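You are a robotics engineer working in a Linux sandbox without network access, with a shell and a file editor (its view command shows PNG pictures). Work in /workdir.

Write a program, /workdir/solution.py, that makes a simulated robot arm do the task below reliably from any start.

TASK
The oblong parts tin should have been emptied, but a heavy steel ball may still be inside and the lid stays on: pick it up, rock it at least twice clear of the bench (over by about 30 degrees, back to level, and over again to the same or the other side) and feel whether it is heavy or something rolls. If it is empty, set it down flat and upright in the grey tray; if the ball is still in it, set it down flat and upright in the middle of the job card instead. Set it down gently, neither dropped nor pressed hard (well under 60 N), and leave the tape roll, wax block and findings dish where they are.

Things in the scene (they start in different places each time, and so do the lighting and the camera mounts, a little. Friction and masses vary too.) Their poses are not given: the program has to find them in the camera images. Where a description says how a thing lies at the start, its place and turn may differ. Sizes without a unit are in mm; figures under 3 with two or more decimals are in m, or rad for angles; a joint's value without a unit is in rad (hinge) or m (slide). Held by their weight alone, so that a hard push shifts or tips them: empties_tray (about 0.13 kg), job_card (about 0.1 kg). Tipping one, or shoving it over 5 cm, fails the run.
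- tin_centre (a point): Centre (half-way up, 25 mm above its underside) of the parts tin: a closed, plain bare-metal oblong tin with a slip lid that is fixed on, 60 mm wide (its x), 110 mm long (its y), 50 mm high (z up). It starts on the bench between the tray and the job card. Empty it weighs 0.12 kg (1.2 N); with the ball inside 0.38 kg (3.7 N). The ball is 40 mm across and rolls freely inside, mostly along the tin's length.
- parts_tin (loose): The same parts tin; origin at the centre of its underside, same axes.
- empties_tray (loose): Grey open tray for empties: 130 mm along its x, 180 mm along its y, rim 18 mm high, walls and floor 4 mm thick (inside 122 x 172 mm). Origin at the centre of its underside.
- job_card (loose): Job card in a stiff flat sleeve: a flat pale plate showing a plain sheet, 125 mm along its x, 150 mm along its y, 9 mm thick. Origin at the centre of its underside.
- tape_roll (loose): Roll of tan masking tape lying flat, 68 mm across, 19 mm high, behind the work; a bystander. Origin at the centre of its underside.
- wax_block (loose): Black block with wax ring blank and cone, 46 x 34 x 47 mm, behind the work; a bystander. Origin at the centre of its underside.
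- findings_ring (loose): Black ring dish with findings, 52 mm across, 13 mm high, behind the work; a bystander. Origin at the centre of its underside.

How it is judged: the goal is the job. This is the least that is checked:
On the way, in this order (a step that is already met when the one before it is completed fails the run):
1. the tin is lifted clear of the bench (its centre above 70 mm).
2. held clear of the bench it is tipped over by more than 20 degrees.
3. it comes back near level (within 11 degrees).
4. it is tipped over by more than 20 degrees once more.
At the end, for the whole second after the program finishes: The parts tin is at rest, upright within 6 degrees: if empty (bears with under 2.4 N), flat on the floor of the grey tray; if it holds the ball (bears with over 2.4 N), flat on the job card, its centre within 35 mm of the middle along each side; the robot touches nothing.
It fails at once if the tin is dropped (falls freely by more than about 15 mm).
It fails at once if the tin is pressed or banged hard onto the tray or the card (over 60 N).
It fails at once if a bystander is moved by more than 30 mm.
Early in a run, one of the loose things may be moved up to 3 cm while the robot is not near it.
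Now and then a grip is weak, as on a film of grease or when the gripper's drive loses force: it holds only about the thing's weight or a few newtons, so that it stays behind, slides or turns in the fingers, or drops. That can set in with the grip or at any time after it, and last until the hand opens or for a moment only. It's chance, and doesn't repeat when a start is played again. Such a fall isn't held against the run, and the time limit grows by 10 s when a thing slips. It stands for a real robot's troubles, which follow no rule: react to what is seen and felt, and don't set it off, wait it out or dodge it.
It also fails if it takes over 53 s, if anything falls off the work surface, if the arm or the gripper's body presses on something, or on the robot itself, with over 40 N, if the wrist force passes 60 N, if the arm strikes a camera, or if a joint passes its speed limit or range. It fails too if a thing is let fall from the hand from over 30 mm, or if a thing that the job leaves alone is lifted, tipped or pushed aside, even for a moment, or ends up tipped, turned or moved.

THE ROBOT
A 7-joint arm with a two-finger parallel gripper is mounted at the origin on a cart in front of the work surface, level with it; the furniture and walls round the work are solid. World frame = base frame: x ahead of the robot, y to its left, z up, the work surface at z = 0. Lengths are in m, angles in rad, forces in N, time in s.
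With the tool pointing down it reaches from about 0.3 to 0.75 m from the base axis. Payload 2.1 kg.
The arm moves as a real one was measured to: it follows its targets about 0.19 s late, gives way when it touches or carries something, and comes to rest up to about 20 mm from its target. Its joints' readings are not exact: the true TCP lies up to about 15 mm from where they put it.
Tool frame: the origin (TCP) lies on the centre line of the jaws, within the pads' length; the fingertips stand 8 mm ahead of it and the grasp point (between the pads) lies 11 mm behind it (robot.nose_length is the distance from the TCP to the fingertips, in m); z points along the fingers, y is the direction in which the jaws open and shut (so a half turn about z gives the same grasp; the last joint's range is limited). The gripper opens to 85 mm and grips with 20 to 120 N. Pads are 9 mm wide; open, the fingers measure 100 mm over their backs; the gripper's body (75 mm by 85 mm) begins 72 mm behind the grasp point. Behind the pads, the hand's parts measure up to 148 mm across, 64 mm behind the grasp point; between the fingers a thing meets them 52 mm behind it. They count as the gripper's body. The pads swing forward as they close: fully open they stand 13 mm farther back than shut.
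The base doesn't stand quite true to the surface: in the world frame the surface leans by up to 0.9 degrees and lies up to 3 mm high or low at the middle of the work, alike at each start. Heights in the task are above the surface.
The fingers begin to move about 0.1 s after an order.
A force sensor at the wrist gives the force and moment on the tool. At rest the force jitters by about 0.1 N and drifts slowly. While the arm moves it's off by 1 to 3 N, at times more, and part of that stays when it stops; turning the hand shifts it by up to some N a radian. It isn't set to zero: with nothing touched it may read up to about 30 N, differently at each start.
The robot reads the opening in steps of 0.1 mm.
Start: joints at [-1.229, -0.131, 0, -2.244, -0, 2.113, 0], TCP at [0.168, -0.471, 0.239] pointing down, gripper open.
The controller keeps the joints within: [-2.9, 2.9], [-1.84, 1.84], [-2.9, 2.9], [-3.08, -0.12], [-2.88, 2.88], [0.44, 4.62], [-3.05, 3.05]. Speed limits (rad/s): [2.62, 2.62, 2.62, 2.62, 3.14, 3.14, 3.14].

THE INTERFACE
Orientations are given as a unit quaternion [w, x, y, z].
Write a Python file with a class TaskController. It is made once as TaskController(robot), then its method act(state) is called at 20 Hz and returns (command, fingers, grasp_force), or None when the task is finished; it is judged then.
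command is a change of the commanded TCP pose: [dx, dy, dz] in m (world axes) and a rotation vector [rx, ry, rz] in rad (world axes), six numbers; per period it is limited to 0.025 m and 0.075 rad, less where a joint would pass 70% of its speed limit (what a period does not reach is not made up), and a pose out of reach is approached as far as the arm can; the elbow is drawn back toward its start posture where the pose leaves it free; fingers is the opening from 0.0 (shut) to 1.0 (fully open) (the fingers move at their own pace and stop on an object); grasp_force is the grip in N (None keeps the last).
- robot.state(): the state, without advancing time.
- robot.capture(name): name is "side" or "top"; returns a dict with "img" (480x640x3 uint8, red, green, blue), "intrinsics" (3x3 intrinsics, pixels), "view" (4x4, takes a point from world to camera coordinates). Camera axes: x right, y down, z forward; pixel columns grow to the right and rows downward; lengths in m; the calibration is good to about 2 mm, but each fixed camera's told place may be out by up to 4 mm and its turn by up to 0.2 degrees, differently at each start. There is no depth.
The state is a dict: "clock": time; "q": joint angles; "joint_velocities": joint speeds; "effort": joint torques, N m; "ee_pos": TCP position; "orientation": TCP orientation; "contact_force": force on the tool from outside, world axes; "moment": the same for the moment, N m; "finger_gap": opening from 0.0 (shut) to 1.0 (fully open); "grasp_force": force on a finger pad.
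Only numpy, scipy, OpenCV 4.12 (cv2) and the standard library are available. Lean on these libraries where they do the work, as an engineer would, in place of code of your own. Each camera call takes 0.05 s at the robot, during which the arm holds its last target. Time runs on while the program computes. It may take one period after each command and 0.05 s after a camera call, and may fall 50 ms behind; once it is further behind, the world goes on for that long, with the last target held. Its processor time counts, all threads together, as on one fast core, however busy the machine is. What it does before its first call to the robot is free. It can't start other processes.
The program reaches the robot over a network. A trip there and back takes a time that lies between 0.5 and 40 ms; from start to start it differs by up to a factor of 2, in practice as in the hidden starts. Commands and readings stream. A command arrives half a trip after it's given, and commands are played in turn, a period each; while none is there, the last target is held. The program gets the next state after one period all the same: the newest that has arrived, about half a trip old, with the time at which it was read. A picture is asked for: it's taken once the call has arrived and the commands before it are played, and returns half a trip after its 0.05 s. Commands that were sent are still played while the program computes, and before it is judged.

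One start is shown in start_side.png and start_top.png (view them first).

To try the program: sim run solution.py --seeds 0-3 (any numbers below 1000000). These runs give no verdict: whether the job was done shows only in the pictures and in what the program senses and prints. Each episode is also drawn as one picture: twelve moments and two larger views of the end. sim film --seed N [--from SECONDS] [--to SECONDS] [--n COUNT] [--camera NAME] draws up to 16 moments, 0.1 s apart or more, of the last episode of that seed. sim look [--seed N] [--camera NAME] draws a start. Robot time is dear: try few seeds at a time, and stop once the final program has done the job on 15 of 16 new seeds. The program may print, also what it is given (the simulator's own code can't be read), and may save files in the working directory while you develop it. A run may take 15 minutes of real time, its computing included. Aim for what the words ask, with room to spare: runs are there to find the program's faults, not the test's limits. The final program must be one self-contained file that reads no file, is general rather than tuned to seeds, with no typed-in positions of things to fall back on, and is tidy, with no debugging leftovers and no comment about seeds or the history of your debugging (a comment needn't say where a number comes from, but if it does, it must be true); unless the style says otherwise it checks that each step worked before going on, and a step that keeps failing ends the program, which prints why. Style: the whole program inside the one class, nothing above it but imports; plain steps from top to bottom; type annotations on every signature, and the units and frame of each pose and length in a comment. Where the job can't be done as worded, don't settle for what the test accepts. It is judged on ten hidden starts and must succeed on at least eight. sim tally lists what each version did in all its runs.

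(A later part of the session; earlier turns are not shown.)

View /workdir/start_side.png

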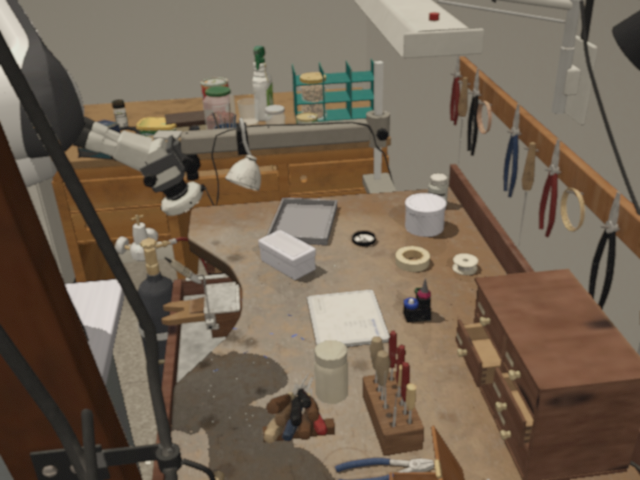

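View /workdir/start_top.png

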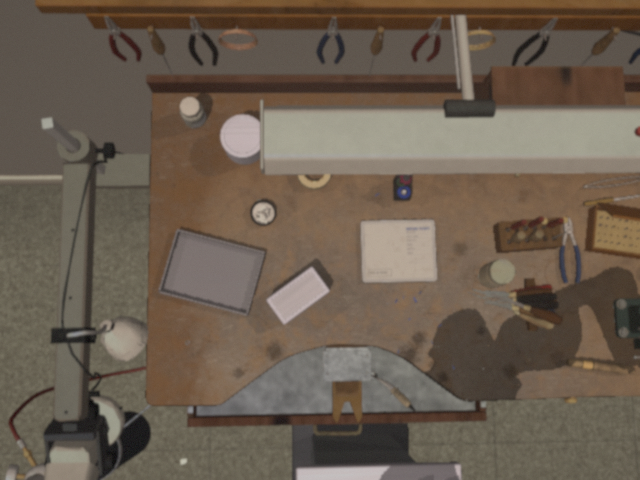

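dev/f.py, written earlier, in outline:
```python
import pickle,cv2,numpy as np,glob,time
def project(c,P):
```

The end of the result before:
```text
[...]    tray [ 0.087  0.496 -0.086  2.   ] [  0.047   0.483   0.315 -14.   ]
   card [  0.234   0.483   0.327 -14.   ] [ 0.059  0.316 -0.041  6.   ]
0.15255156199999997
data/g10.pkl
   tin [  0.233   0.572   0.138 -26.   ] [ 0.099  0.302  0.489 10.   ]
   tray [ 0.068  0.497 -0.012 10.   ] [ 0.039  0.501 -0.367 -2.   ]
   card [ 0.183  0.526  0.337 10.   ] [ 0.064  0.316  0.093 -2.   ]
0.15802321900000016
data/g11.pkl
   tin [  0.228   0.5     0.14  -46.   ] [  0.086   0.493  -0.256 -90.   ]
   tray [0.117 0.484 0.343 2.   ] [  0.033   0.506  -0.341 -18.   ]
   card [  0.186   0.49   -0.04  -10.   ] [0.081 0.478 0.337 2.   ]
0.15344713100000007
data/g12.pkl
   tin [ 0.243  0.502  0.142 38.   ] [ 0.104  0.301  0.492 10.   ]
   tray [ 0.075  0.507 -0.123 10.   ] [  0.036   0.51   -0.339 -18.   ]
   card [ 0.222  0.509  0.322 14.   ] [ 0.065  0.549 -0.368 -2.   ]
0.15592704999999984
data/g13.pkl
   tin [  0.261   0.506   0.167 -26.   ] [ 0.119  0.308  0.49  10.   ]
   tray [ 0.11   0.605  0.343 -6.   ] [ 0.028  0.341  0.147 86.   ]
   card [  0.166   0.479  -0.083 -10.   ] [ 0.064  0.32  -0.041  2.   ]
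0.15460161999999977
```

```bash
cd /workdir; cat > dev/exp.py <<'E'
import numpy as np, pickle, glob, cv2
from scipy.spatial.transform import Rotation as R
E
sed -n '/^def project/,/return sorted/p' dev/f.py >> dev/exp.py
cat >> dev/exp.py <<'E'
class TaskController:
    def __init__(s, robot):
        s.r=robot; s.g=s.run(); s.log=[]; s.pics=[]; s.f=1.; s.ph=''
    def act(s, st):
        s.st=st
        c=next(s.g,None)
        s.log.append(dict(st,cp=s.p.copy(),cr=s.R.as_quat(),ph=s.ph))
        if c is None:
            n=len(glob.glob('/workdir/data/e*.pkl'))
            pickle.dump((s.log,s.pics),open(f'/workdir/data/e{n:02d}.pkl','wb'));return None
        return c,s.f,80.
    def rot(s): return R.from_quat(s.st['orientation'],scalar_first=True)
    def pic(s,n): s.pics.append(dict(name=n,st=s.st,side=s.r.capture('side'),top=s.r.capture('top')))
    def wait(s,t):
        for _ in range(round(t*20)): yield np.zeros(6)
    def go(s,p,r,T):
        n=round(T*20);u=np.linspace(0,1,n+1);u=np.diff(u*u*(3-2*u))
        d=np.r_[p-s.p,(r*s.R.inv()).as_rotvec()]
        for k in u:
            s.p=s.p+d[:3]*k;s.R=R.from_rotvec(d[3:]*k)*s.R
            yield d*k
    def settle(s,p,r):
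        for i in range(3):
            yield from s.wait(.5)
            e=p-s.st['ee_pos'];er=r*s.rot().inv()
            print(s.ph,(e*1e3).round(1),er.as_rotvec(degrees=True).round(2))
            if i<2: yield from s.go(s.p+e,er*s.R,.2)
    def run(s):
        s.p=s.st['ee_pos'].copy();s.R=s.rot()
        s.pic('start')
        _,x,y,yaw=find(s.pics[0]['top'],(.06,.11,.05),(0,0,1))[0]
        print(x,y,yaw)
        r=R.from_euler('z',yaw-90,degrees=True)*R.from_euler('x',np.pi)
        s.ph='travel'
        yield from s.go(np.array([x-.05,y-.1,.2]),r,3)
        s.ph='hover';p=np.array([x,y,.085])
        yield from s.go(p,r,1.2)
        yield from s.settle(p,r)
        s.pic('hover')
        s.ph='down';p=np.array([x,y,.028]);f0=s.st['contact_force']
        for c in s.go(s.p+[0,0,-.057],s.R,2):
            yield c
            if s.st['contact_force'][2]-f0[2]>8:
                print('hit');s.pic('hit');return
        yield from s.wait(.8)
        s.pic('down');print(s.st['ee_pos'])
        s.ph='close';s.f=0.
        yield from s.wait(1.2)
        s.pic('closed');pd=s.p.copy()
        s.ph='lift'
        yield from s.go(s.p+[0,0,.08],s.R,1)
        yield from s.wait(1)
        s.pic('lift');r0=s.R
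        ax=r.apply([0,1,0])
        for a in (30,0,-30,0):
            s.ph=f'rock{a}'
            yield from s.go(s.p,R.from_rotvec(ax*np.radians(a))*r0,1.2)
            yield from s.wait(1)
            s.pic(s.ph)
        s.ph='lower';f0=s.st['contact_force']
        for c in s.go(pd-[0,0,.012],s.R,3):
            yield c
            if s.st['contact_force'][2]-f0[2]>10: break
        yield from s.wait(.5)
        s.ph='open';s.f=1.
        yield from s.wait(1)
E
cat > dev/show.py <<'E'
import pickle,sys,cv2,numpy as np
from scipy.spatial.transform import Rotation as R
sys.path.insert(0,'dev');from f import project
log,pics=pickle.load(open(sys.argv[1],'rb'))
rows=[]
for cam in('side','top'):
    T=[]
    for p in pics[1:]:
        c=p[cam];u,v=project(c,p['st']['ee_pos']);
        im=cv2.resize(cv2.getRectSubPix(c['img'],(120,140),(float(u),float(v)-15)),None,fx=4,fy=4,interpolation=cv2.INTER_CUBIC)[...,::-1].copy()
        cv2.circle(im,(240,340),3,(0,0,255),-1);cv2.putText(im,p['name'],(5,20),0,.7,(0,255,0),2);T.append(im)
    T+=[T[0]*0]*(-len(T)%4)
    cv2.imwrite(f'pics/{cam}.png',np.vstack([np.hstack(T[i:i+4]) for i in range(0,len(T),4)]))
t=np.array([l['clock'] for l in log])
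ser={'F':[l['contact_force']-log[0]['contact_force'] for l in log],'M':[l['moment']-log[0]['moment'] for l in log],'err mm':[(l['ee_pos']-l['cp'])*1e3 for l in log],'rerr':[(R.from_quat(l['orientation'],scalar_first=True)*R.from_quat(l['cr']).inv()).as_rotvec(degrees=True) for l in log],'gap,gf':[[l['finger_gap']*85,l['grasp_force'],l['ee_pos'][2]*1e3] for l in log]}
W=1800;out=[]
for k,v in ser.items():
    v=np.array(v);im=np.full((260,W,3),255,np.uint8);lo,hi=np.percentile(v,[.5,99.5]);lo,hi=lo-.1*(hi-lo),hi+.1*(hi-lo)
    X=60+t/t[-1]*(W-70)
    for g in np.linspace(lo,hi,7):
        y=int(250-(g-lo)/(hi-lo)*240);cv2.line(im,(60,y),(W,y),(220,)*3);cv2.putText(im,f'{g:.2f}',(0,y+4),0,.4,(0,0,0))
    for i in range(1,len(log)):
        if log[i]['ph']!=log[i-1]['ph']: cv2.line(im,(int(X[i]),0),(int(X[i]),260),(180,)*3);cv2.putText(im,f"{log[i]['ph']} {t[i]:.0f}",(int(X[i]),12+12*(i%3)),0,.4,(0,0,0))
    for j,col in enumerate([(0,0,255),(0,160,0),(255,0,0)]):
        cv2.polylines(im,[np.c_[X,250-(v[:,j]-lo)/(hi-lo)*240].astype(np.int32)],False,col,1,cv2.LINE_AA)
    cv2.putText(im,k,(70,240),0,.6,(0,0,0),2);out.append(im)
cv2.imwrite('pics/plot.png',np.vstack(out))
E
sim run dev/exp.py --seeds 1; python dev/show.py data/e00.pkl
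```

View /workdir/pics/side.png

View /workdir/pics/plot.png

View /workdir/pics/top.png

```text
seed 1: ran (27.79 s)
  peaks (forces smoothed over 0.04 s; joint_speed as a share of its limit): {'wrist_N': 12.14, 'joint_speed': 0.29}
  printed:
    0.5309824119261015 0.20320465343600225 34
    hover [7.7 7.7 1.1] [ 0.51 -0.81 -0.57]
    hover [ 0.1  2.4 -1.6] [ 0.75  0.28 -0.23]
    hover [ 0.3 -0.4  0.2] [0.15 0.03 1.14]
    [0.5319181  0.20508332 0.02849752]
seed 1 drawn, picture: /workdir/pics/film_15_1.png
1 run
```

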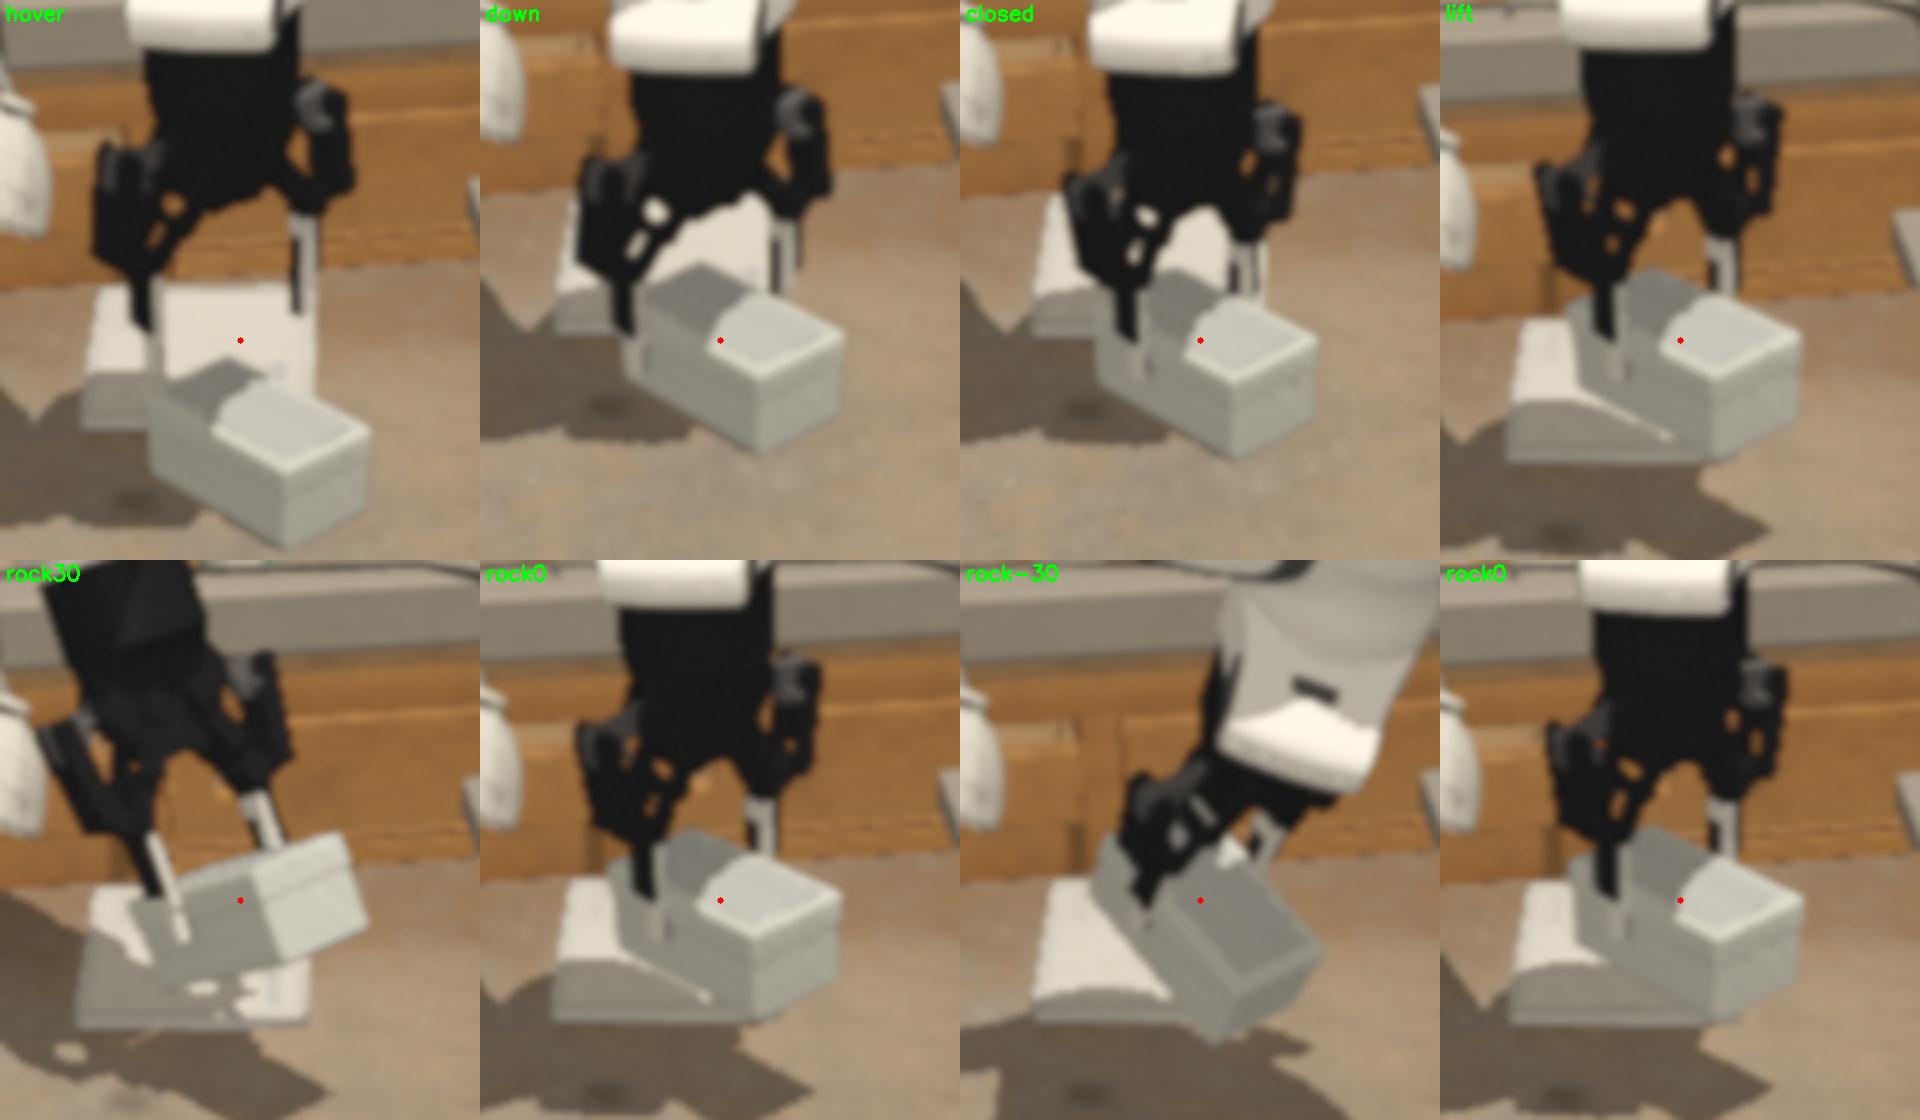

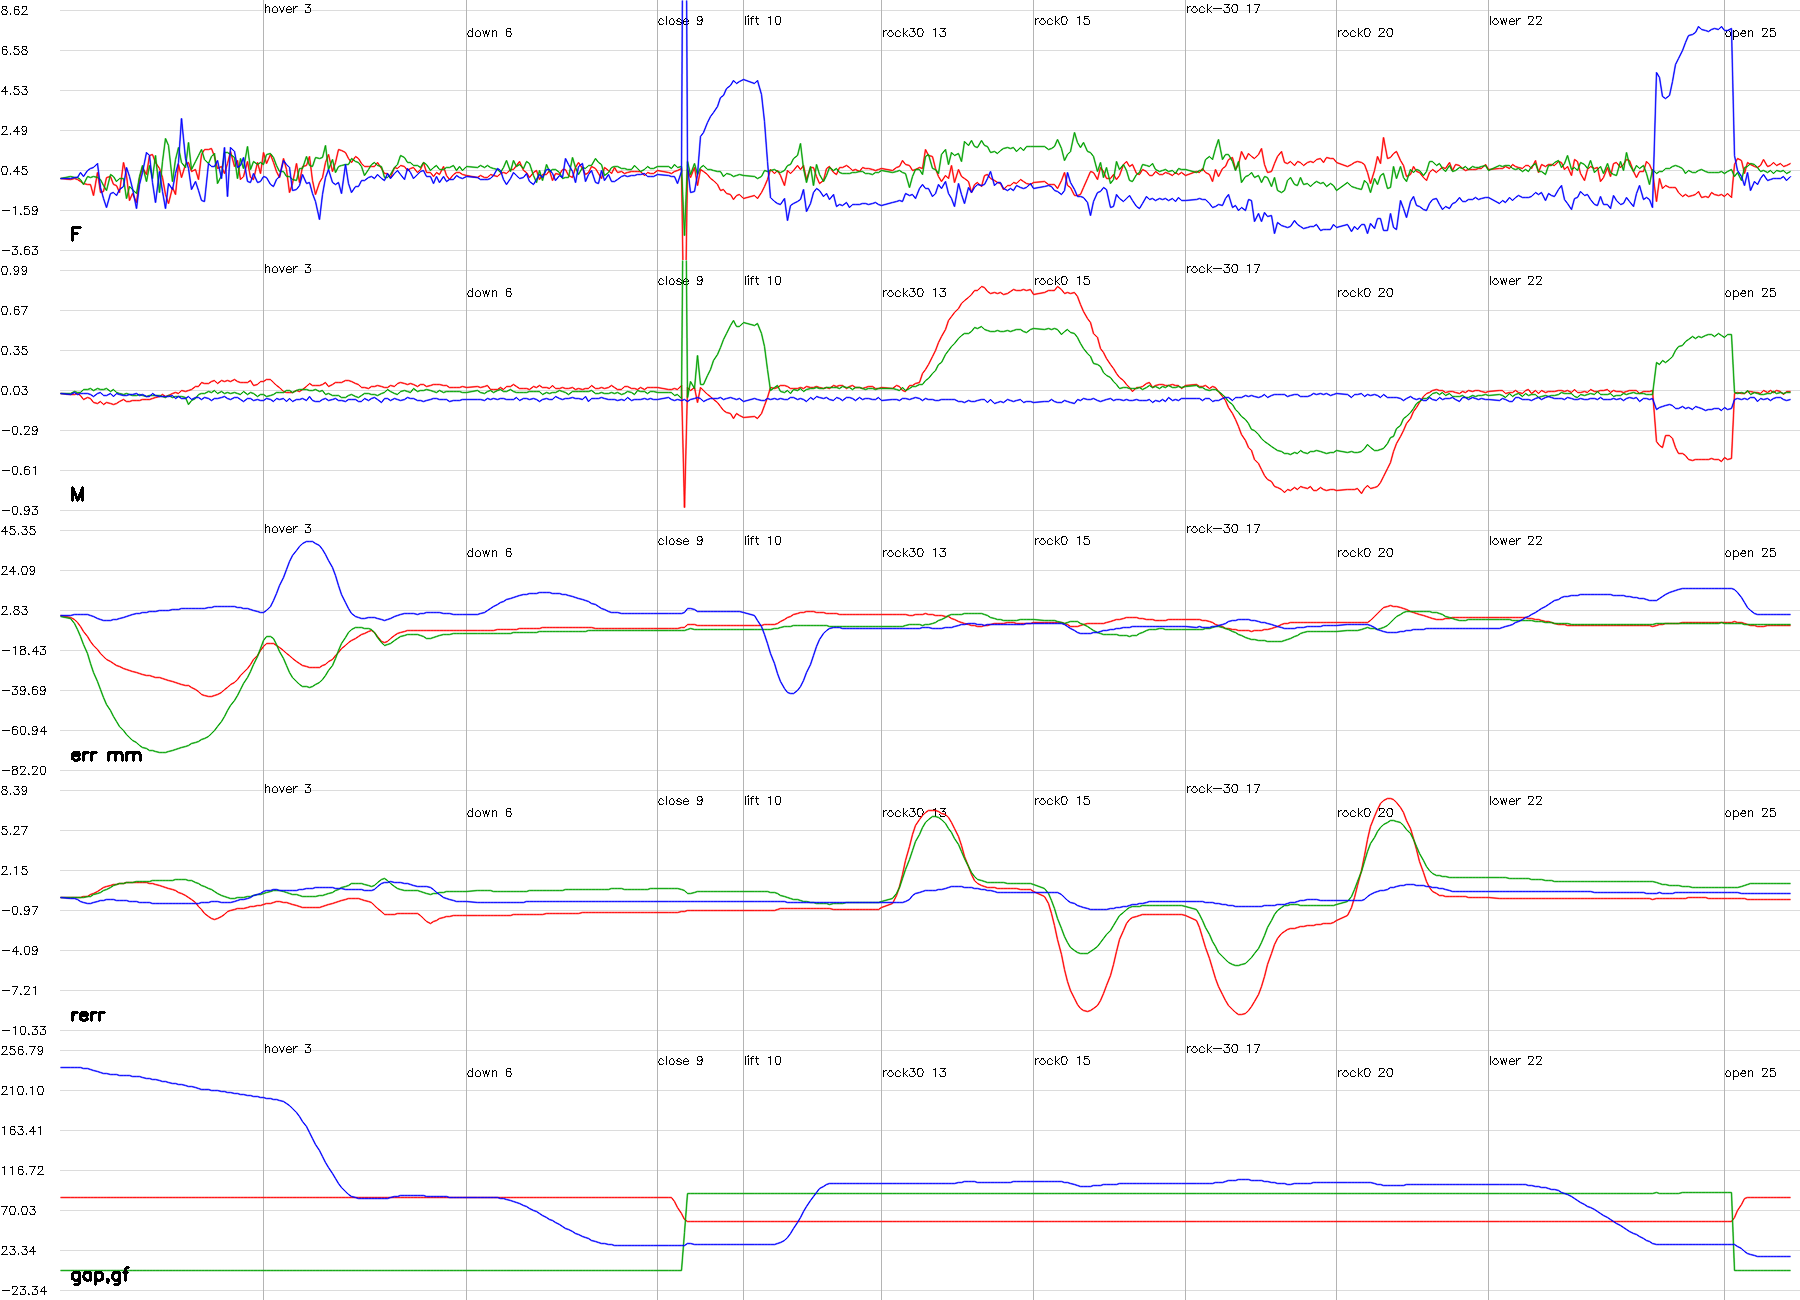

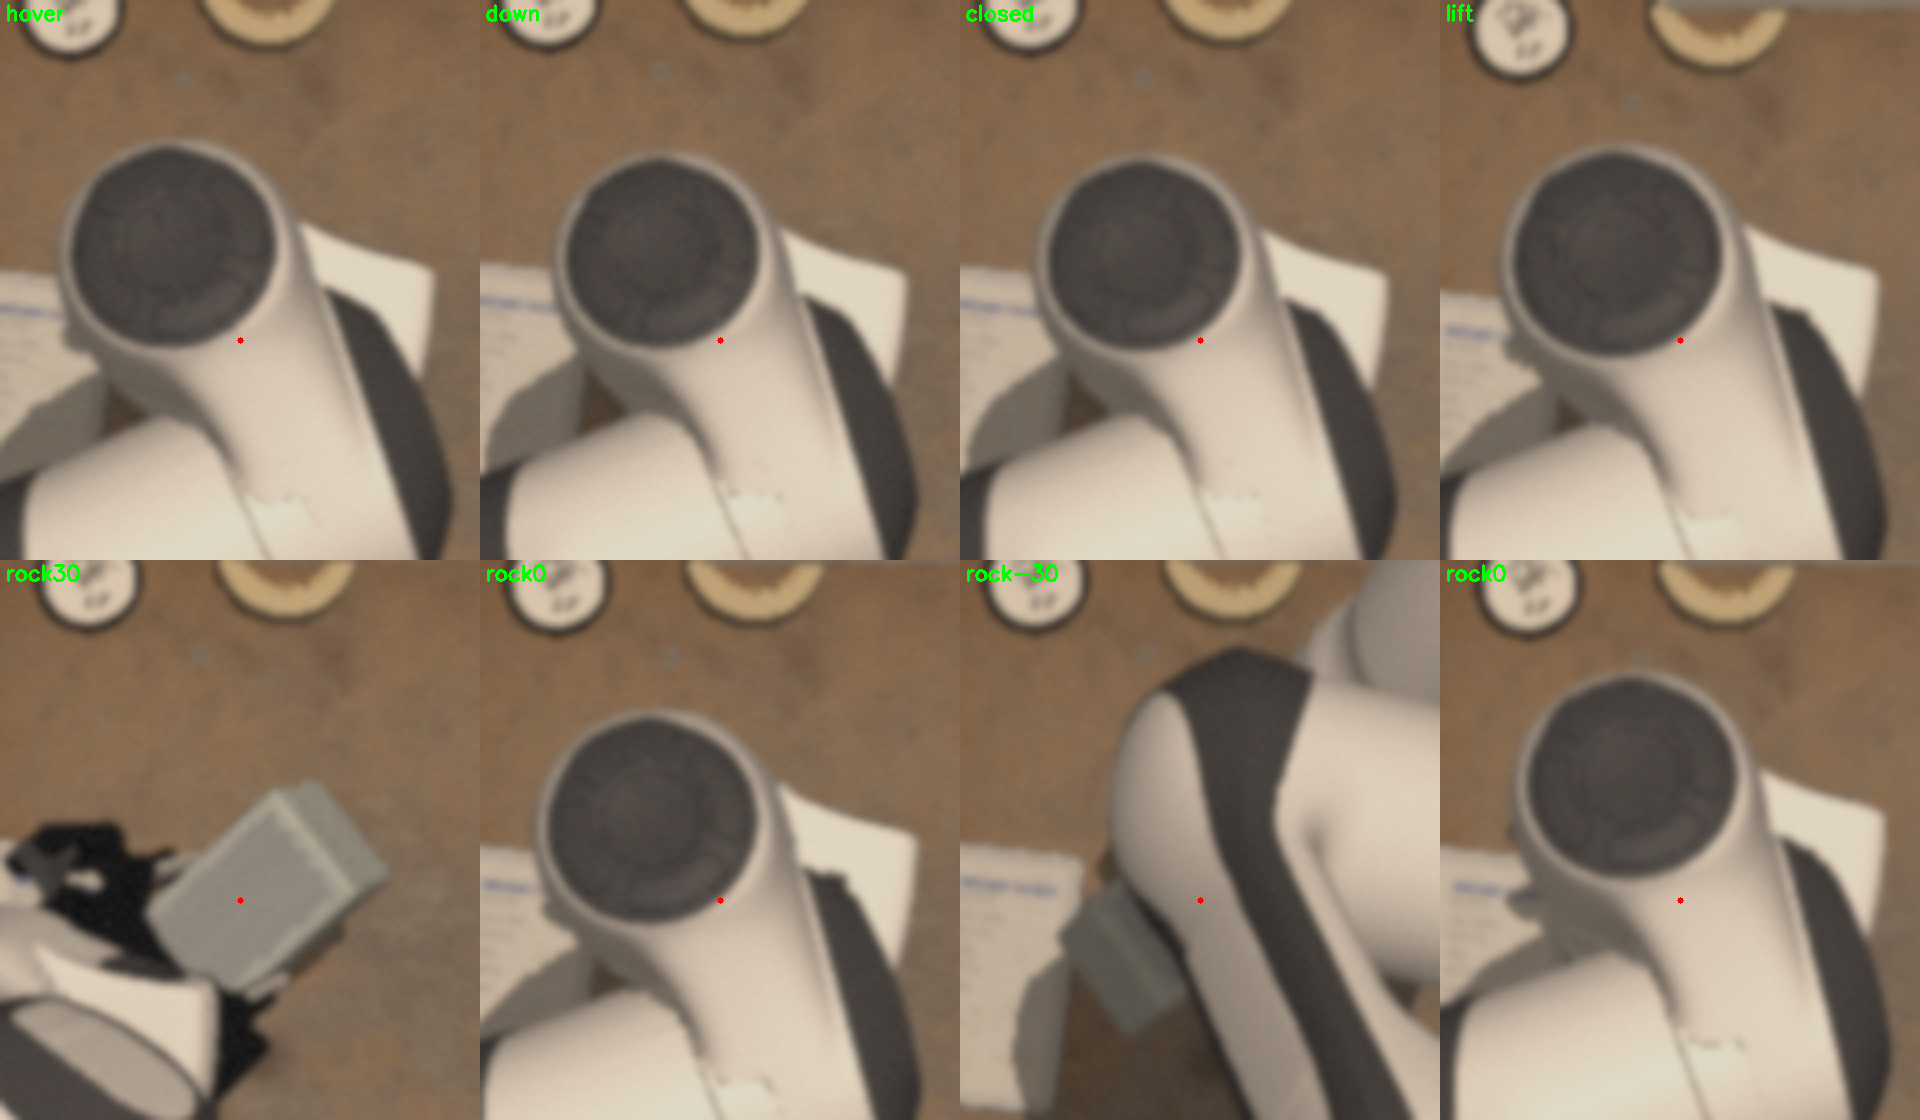

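```bash
cd /workdir; cat > dev/b.py <<'E'
import pickle,cv2,numpy as np,glob,time,itertools,sys
sys.path.insert(0,'dev')
from f import project,find
from scipy.spatial.transform import Rotation as R
def prep(c):
    im=cv2.GaussianBlur(np.log(c['img'].astype(np.float32)+20),(0,0),.7)
    gx=cv2.Sobel(im,-1,1,0,scale=1/8);gy=cv2.Sobel(im,-1,0,1,scale=1/8)
    one=np.ones((1,3),np.float32)
    xx,xy,yy=(cv2.transform(a,one) for a in(gx*gx,gx*gy,gy*gy))
    n=cv2.GaussianBlur(xx+yy,(0,0),2)+.02**2
    c['edges']=cv2.merge([(xx-yy)/n,2*xy/n]);return c
S=np.array(list(itertools.product((-1,1),repeat=3)),float)
E=np.array([(i,j) for i in range(8) for j in range(i) if abs(S[i]-S[j]).sum()==2])
MID=S[E].mean(1)
def score(c,size,P,Rm):
    half=np.array(size)/2
    uv=project(c,P[:,None]+(S*half)@Rm.transpose(0,2,1))
    eye=np.einsum('nij,ni->nj',Rm,np.linalg.inv(c['view'])[:3,3]-P)
    vis=((eye[:,None]*MID-half)>0).any(-1)
    a=uv[:,E[:,0]];d=uv[:,E[:,1]]-a
    t=np.linspace(.08,.92,8,dtype=np.float32)
    pts=a[:,:,None]+d[:,:,None]*t[:,None]
    g=cv2.remap(c['edges'],pts.reshape(len(P),-1,2),None,cv2.INTER_LINEAR).reshape(len(P),12,-1,2).mean(2)
    L=np.hypot(d[...,0],d[...,1])+1e-6
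    s=(g[...,0]*(d[...,1]**2-d[...,0]**2)-g[...,1]*2*d[...,0]*d[...,1])/L
    return (s*vis).sum(1)/(L*vis).sum(1)
def fit(cs,size,p,r,axes,spin,reach,step):
    # grid over 3 translations along axes and one turn
    best=np.zeros(4);reach=np.array(reach,float);step=np.array(step,float)
    for k in range(4):
        G=best+np.array(list(itertools.product(*[np.arange(-round(a/b),round(a/b)+1)*b for a,b in zip(reach,step)])))
        P=p+G[:,:3]@axes;Rm=(R.from_rotvec(G[:,3:]*spin)*r).as_matrix()
        s=np.mean([score(c,size,P,Rm) for c in cs],0);i=s.argmax();best=G[i]
        step=step/2;reach=np.where(reach>0,2*step,0)
    return P[i],R.from_matrix(Rm[i]),s[i],best
def draw(c,size,p,r,z=4):
    u,v=project(c,p);im=cv2.resize(cv2.getRectSubPix(c['img'],(110,100),(float(u),float(v))),None,fx=z,fy=z,interpolation=cv2.INTER_CUBIC)[...,::-1].copy()
    for q in (project(c,p+r.apply(S*size/2))-[u,v]+[55,50])*z: cv2.circle(im,tuple(int(x) for x in q),2,(0,0,255),-1)
    return im
def sheet(T,n,name):
    T=T+[T[0]*0]*(-len(T)%n);cv2.imwrite(name,np.vstack([np.hstack(T[i:i+n]) for i in range(0,len(T),n)]))
TIN=np.array([.06,.11,.05]);Z=np.array([0,0,1.])
if __name__=='__main__':
  T=[]
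  for f in sorted(glob.glob('data/g*.pkl')):
    d=pickle.load(open(f,'rb'));prep(d['top']);prep(d['side'])
    line=''
    for nm,(s,m) in dict(tin=((.06,.11,.05),(0,0,1)),tray=((.13,.18,.018),(-1,0,1)),card=((.125,.15,.009),(0,0,1))).items():
        _,x,y,a=find(d['top'],s,m)[0];s=np.array(s);t=time.process_time()
        p,r,sc,b=fit([d['top']],s,np.array([x,y,s[2]/2]),R.from_euler('z',a,degrees=True),np.eye(3),Z,(.04,.04,0,.25),(.004,.004,1,.05));t=time.process_time()-t
        p2,r2,sc2,b2=fit([d['side']],s,p,r,np.eye(3),Z,(.04,.04,0,.25),(.004,.004,1,.05))
        line+=f' | {nm} {sc:.2f} {(b*[1e3,1e3,1e3,57]).round()[[0,1,3]]} {sc2:.2f} {(b2*[1e3,1e3,1e3,57]).round()[[0,1,3]]}'
        if nm=='tin':T+=[draw(d['top'],s,p,r,3),draw(d['side'],s,p2,r2,3)]
    print(line,round(t,2))
  sheet(T[:24],6,'pics/a.png')
  log,pics=pickle.load(open('data/e00.pkl','rb'));T=[]
  for q in pics[3:]:
    st=q['st'];h=R.from_quat(st['orientation'],scalar_first=True);t=time.process_time()
    r=h*R.from_euler('x',np.pi)*R.from_euler('z',np.pi/2);prep(q['side'])
    p,r,sc,b=fit([q['side']],TIN,st['ee_pos'],r,r.as_matrix().T,r.apply([1,0,0]),(.008,.02,.02,1.57),(.004,.005,.004,.1))
    print(q['name'],sc.round(2),(b*[1e3,1e3,1e3,57]).round(1),time.process_time()-t);T.append(draw(q['side'],TIN,p,r))
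  sheet(T,3,'pics/b.png')
  for q in pics[1:]:
    c=q['top'];st=q['st'];u,v=project(c,st['ee_pos']+[0,0,.39]);g=c['img'][...,1]
    m=cv2.morphologyEx((g<110).astype(np.uint8),cv2.MORPH_OPEN,np.ones((5,5)))
    n,l,stt,cen=cv2.connectedComponentsWithStats(m);k=l[int(v),int(u)];print(q['name'],u,v,cen[k],np.sqrt(stt[k,4]/np.pi),st['ee_pos'][2])
  def fk(q):
    T=np.eye(4);out=[]
    for (a,d,al),th in zip([(0,.333,0),(0,0,-1),(0,.316,1),(.0825,0,1),(-.0825,.384,-1),(0,0,1),(.088,.107,1)],q):
        A=np.eye(4);A[:3,:3]=R.from_euler('x',al*np.pi/2).as_matrix();A[0,3]=a
        B=np.eye(4);B[:3,:3]=R.from_euler('z',th).as_matrix();B[2,3]=d;T=T@A@B;out.append(T[:3,3])
    return np.array(out)
  for q in pics[4:]:print(q['name'],q['st']['q'].round(2),q['st']['ee_pos'].round(3),fk(q['st']['q'])[[3,4,6]].round(3).tolist())
  d=pickle.load(open('data/g02.pkl','rb'))
  cv2.imwrite('pics/c.png',np.hstack([cv2.resize(d['side']['img'][330:460,240:370,::-1],None,fx=6,fy=6,interpolation=2),cv2.resize(d['top']['img'][220:350,460:590,::-1],None,fx=6,fy=6,interpolation=2)]))
E
python dev/b.py
```

View /workdir/pics/a.png

View /workdir/pics/b.png

View /workdir/pics/c.png

```text
 | tin 1.62 [0. 1. 2.] 1.05 [  6. -14.  -1.] | tray 1.33 [ 2.  5. -1.] 0.93 [  0. -16.   1.] | card 2.03 [-4. -1. -1.] 1.06 [ 6. -7.  0.] 0.03
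 | tin 1.86 [ 5. -0.  0.] 1.06 [-5. -7.  3.] | tray 1.45 [-1. -1. -0.] 1.31 [-6. -4. -1.] | card 1.99 [0. 1. 1.] 1.52 [-5. -5.  0.] 0.03
 | tin 1.97 [ 4.  0. -1.] 1.24 [-4.  2.  2.] | tray 0.98 [ -2. -14.   0.] 0.82 [-4.  4.  0.] | card 2.12 [ 1.  0. -1.] 1.43 [-4.  0.  0.] 0.03
 | tin 1.92 [ 2.  1. -1.] 1.46 [ 2. -7. -1.] | tray 1.63 [ 1.  0. -1.] 1.10 [ 2. -8. -1.] | card 2.07 [-1. -2. -1.] 1.32 [ 2. -5. -1.] 0.03
 | tin 1.89 [ 2.  2. -2.] 1.39 [ 0. -9.  1.] | tray 1.04 [ 0. -1.  0.] 1.14 [ 4. -9.  1.] | card 2.12 [ 0. -4.  1.] 1.16 [ 2. -6. -1.] 0.03
 | tin 1.71 [ 5.  2. -2.] 1.27 [-2. -5.  1.] | tray 1.20 [1. 4. 2.] 0.83 [ -7. -12.  -3.] | card 2.07 [ 2. -4. -2.] 1.28 [-2.  2.  1.] 0.03
 | tin 1.99 [ 3.  2. -1.] 1.32 [2. 0. 1.] | tray 1.61 [ 2. -1.  0.] 0.79 [ 2. -4.  2.] | card 2.06 [ 4. -0.  1.] 0.98 [ 0. -0. -0.] 0.03
 | tin 2.10 [ 3. -2. -1.] 1.38 [-5. -2. -2.] | tray 1.20 [-0. -0. -1.] 0.95 [ -5. -28.   0.] | card 2.06 [-0. -4.  1.] 1.56 [-4. -5. -1.] 0.03
 | tin 1.81 [2. 0. 1.] 1.13 [-10.  -1.  -2.] | tray 1.49 [ 0. -2.  1.] 1.23 [-14.  -5.   1.] | card 2.05 [ 2.  2. -0.] 1.16 [-8. -6. -1.] 0.03
 | tin 1.81 [2. 4. 0.] 1.45 [  2. -13.  -1.] | tray 1.15 [ 2. -2.  0.] 1.05 [ -2. -10.  -1.] | card 2.13 [ 2. -4. -0.] 1.57 [  2. -10.   0.] 0.03
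 | tin 1.65 [ 2.  2. -2.] 1.20 [-2.  0.  0.] | tray 1.15 [10.  0. -1.] 1.28 [-12.  -0.  -1.] | card 2.03 [3. 1. 2.] 1.23 [-2.  8.  0.] 0.03
 | tin 1.82 [ 4. -2.  1.] 1.26 [6. 4. 0.] | tray 1.61 [ 1.  0. -1.] 1.12 [4. 5. 0.] | card 2.09 [2. 2. 0.] 1.51 [6. 2. 0.] 0.03
 | tin 1.99 [1. 2. 1.] 1.03 [-6. -6. -2.] | tray 0.94 [ 4.  0. -0.] 0.82 [ -8. -30.  -0.] | card 2.07 [ 0. -2.  1.] 1.16 [-5. -5. -1.] 0.03
 | tin 1.98 [4. 0. 0.] 1.17 [-3. -2.  1.] | tray 1.52 [0. 0. 1.] 1.06 [-6. -3. -0.] | card 2.04 [ 1. -3. -1.] 1.36 [-4. -2.  0.] 0.03
closed 0.81 [  7.5   1.9 -19.5  -0.7] 0.12658513099999968
lift 0.82 [  7.    3.8 -17.    1.4] 0.1024777910000001
rock30 0.98 [  6.    3.1 -12.5  -6.4] 0.10346905799999995
rock0 0.79 [  2.5  -1.9 -13.5   1.4] 0.10018865200000082
rock-30 0.74 [  2.   -4.4 -11.    3.6] 0.10134716999999949
rock0 0.74 [  9.5   6.2 -19.    1.4] 0.10061288200000007
hover 262.63116 230.05522 [259.59488692 235.39429695] 25.444887669192614 0.08478720471454486
down 264.26654 234.7344 [262.48523677 239.08356546] 23.903268514994018 0.028497518377946115
closed 263.589 233.3916 [262.35745856 238.77127072] 24.00293511203705 0.029657403128011788
lift 258.71454 221.4394 [258.18138651 231.67996201] 25.891323262882167 0.10067565083626505
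rock30 255.7368 224.92252 [324.57503506 204.65188523] 239.65044221585566 0.10293779492954527
rock0 259.89862 223.74536 [257.67074894 234.9119171 ] 25.9956128677165 0.10128372498178774
rock-30 260.67783 224.57245 [343.63421533 267.95504866] 177.19505403133888 0.10220125307747539
rock0 255.74199 222.86171 [322.24842944 208.88689317] 243.58293141099276 0.1002807001697895
lift [ 0.32  0.27  0.04 -2.13 -0.02  2.41  1.38] [0.539 0.207 0.101] [[0.154, 0.056, 0.616], [0.453, 0.173, 0.39], [0.536, 0.206, 0.284]]
rock30 [ 0.65  0.28 -0.11 -2.16 -0.67  2.35  2.03] [0.535 0.211 0.103] [[0.137, 0.094, 0.614], [0.408, 0.249, 0.376], [0.484, 0.281, 0.265]]
rock0 [ 0.39  0.26 -0.02 -2.14 -0.    2.42  1.37] [0.536 0.206 0.101] [[0.149, 0.06, 0.617], [0.449, 0.174, 0.39], [0.533, 0.206, 0.285]]
rock-30 [ 0.07  0.41  0.11 -1.93  0.48  2.08  0.89] [0.535 0.205 0.102] [[0.2, 0.024, 0.59], [0.526, 0.091, 0.383], [0.583, 0.13, 0.263]]
rock0 [ 0.32  0.29  0.05 -2.1   0.02  2.37  1.33] [0.538 0.211 0.1  ] [[0.158, 0.056, 0.613], [0.46, 0.174, 0.391], [0.541, 0.207, 0.284]]
```

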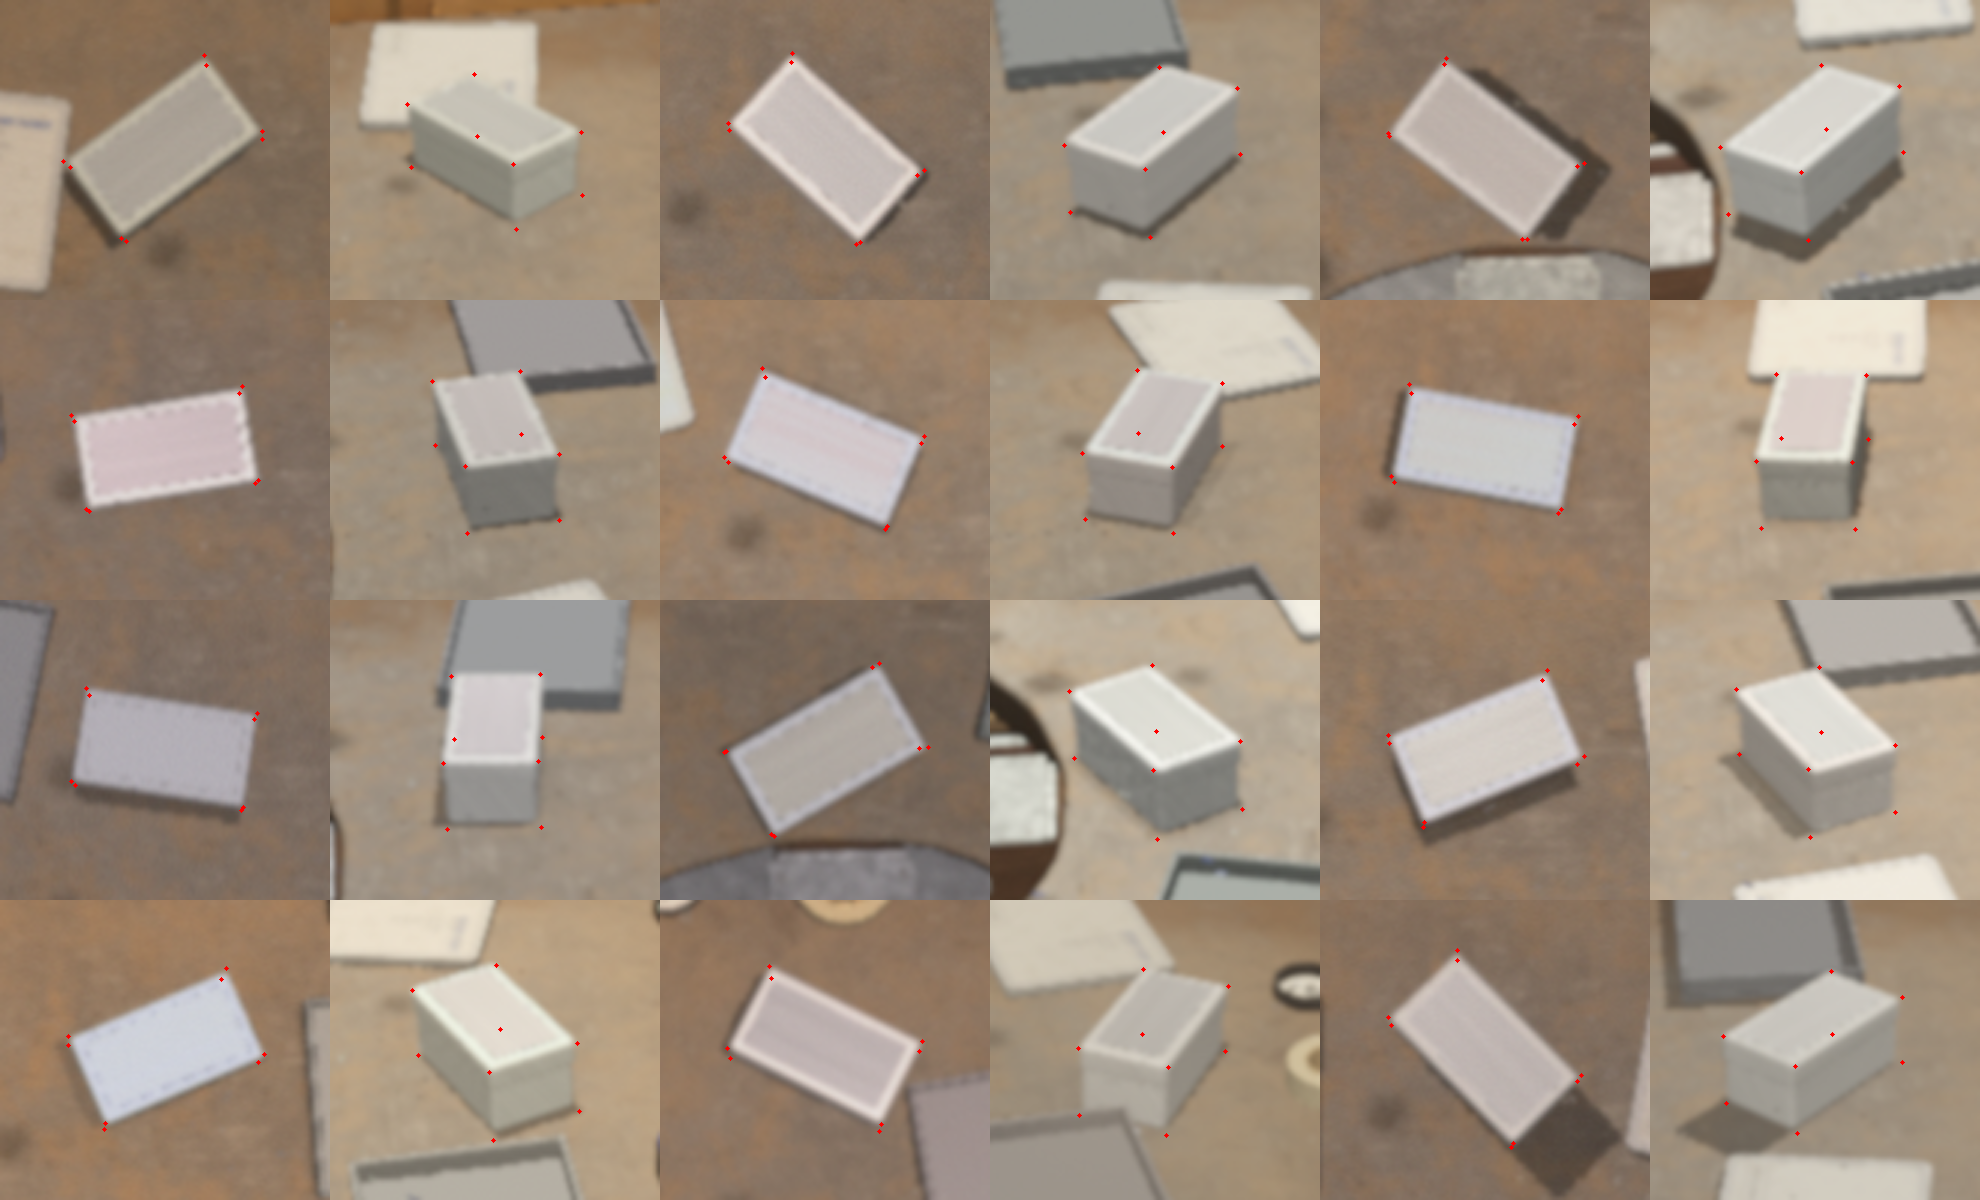

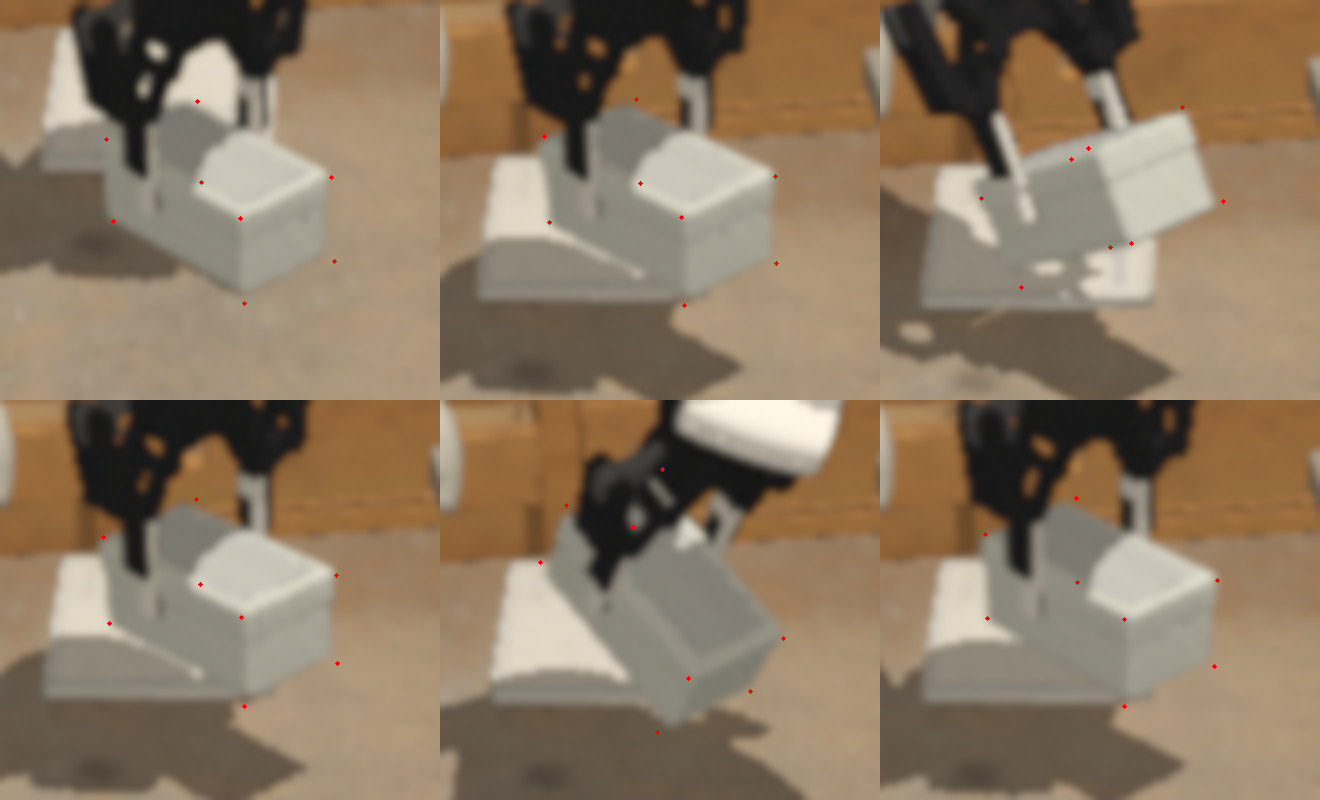

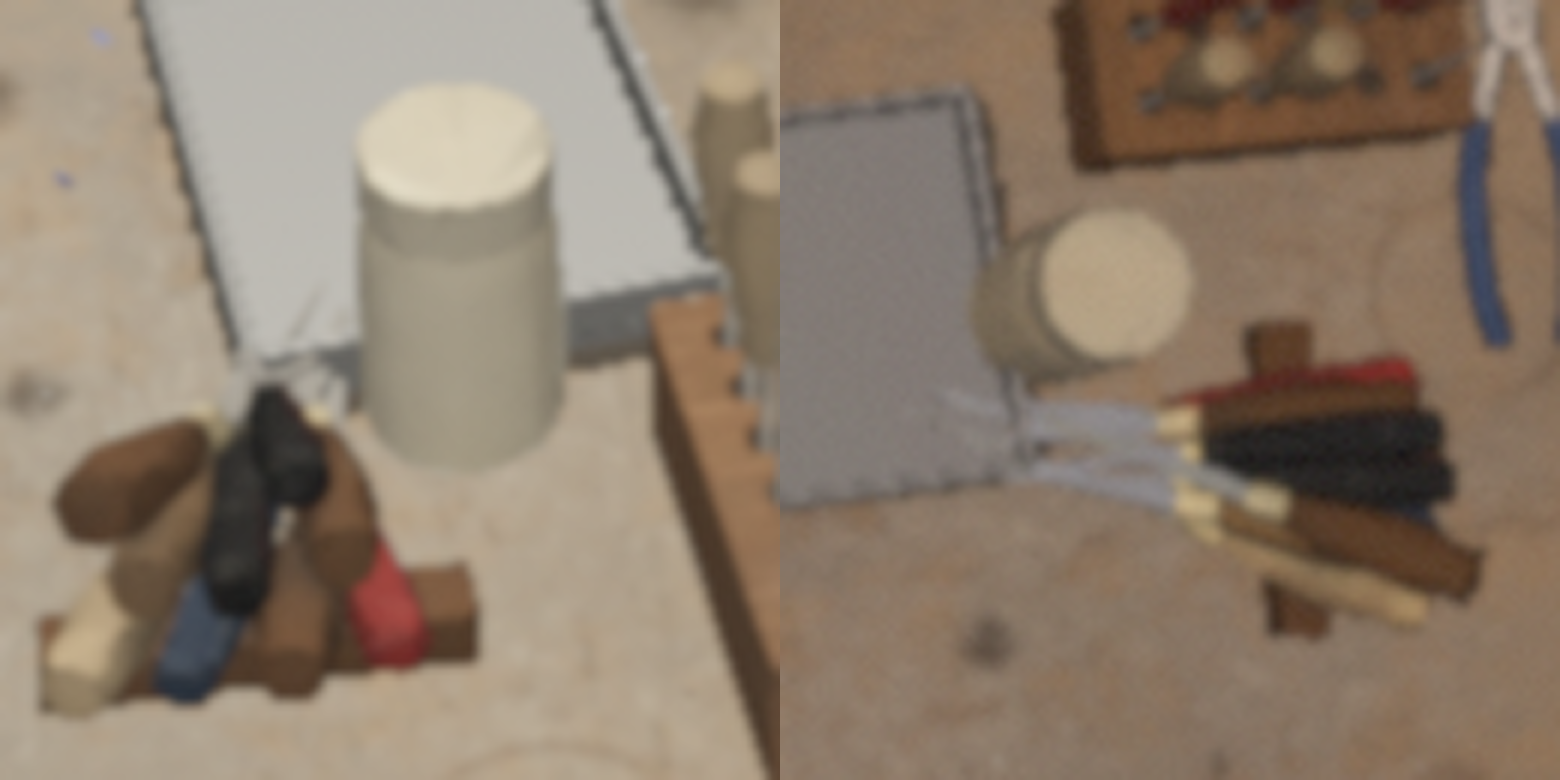

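```bash
cd /workdir; cat > dev/c.py <<'E'
import sys;sys.path.insert(0,'dev')
from b import *
D=[]
for f in sorted(glob.glob('data/g*.pkl')):
    d=pickle.load(open(f,'rb'));prep(d['top']);prep(d['side'])
    _,x,y,a=find(d['top'],TIN,(0,0,1))[0];D.append((d,np.array([x,y,.025]),R.from_euler('z',a,degrees=True)))
for w,l,h in itertools.product((.056,.058,.06),(.106,.108,.11),(.046,.048,.05)):
    s=np.array([w,l,h])
    o=[[fit([d[c]],s,p,r,np.eye(3),Z,(.016,.016,0,.05),(.004,.004,1,.05))[2] for c in('top','side')] for d,p,r in D]
    print(s,np.mean(o,0).round(2))
d=D[1][0];u,v=project(d['side'],D[1][1]);cv2.imwrite('pics/a.png',cv2.resize(cv2.getRectSubPix(d['side']['img'],(80,80),(float(u),float(v))),None,fx=10,fy=10,interpolation=2)[...,::-1])
E
python dev/c.py
```

View /workdir/pics/a.png

```text
[0.056 0.106 0.046] [1.65 1.14]
[0.056 0.106 0.048] [1.65 1.14]
[0.056 0.106 0.05 ] [1.66 1.11]
[0.056 0.108 0.046] [1.78 1.17]
[0.056 0.108 0.048] [1.78 1.16]
[0.056 0.108 0.05 ] [1.78 1.13]
[0.056 0.11  0.046] [1.8 1.2]
[0.056 0.11  0.048] [1.8  1.18]
[0.056 0.11  0.05 ] [1.79 1.14]
[0.058 0.106 0.046] [1.8  1.22]
[0.058 0.106 0.048] [1.8  1.21]
[0.058 0.106 0.05 ] [1.79 1.19]
[0.058 0.108 0.046] [1.94 1.26]
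[0.058 0.108 0.048] [1.93 1.24]
[0.058 0.108 0.05 ] [1.92 1.21]
[0.058 0.11  0.046] [1.96 1.28]
[0.058 0.11  0.048] [1.95 1.26]
[0.058 0.11  0.05 ] [1.93 1.22]
[0.06  0.106 0.046] [1.74 1.27]
[0.06  0.106 0.048] [1.73 1.25]
[0.06  0.106 0.05 ] [1.72 1.21]
[0.06  0.108 0.046] [1.88 1.3 ]
[0.06  0.108 0.048] [1.87 1.28]
[0.06  0.108 0.05 ] [1.85 1.23]
[0.06  0.11  0.046] [1.9  1.33]
[0.06  0.11  0.048] [1.88 1.3 ]
[0.06 0.11 0.05] [1.87 1.24]
```

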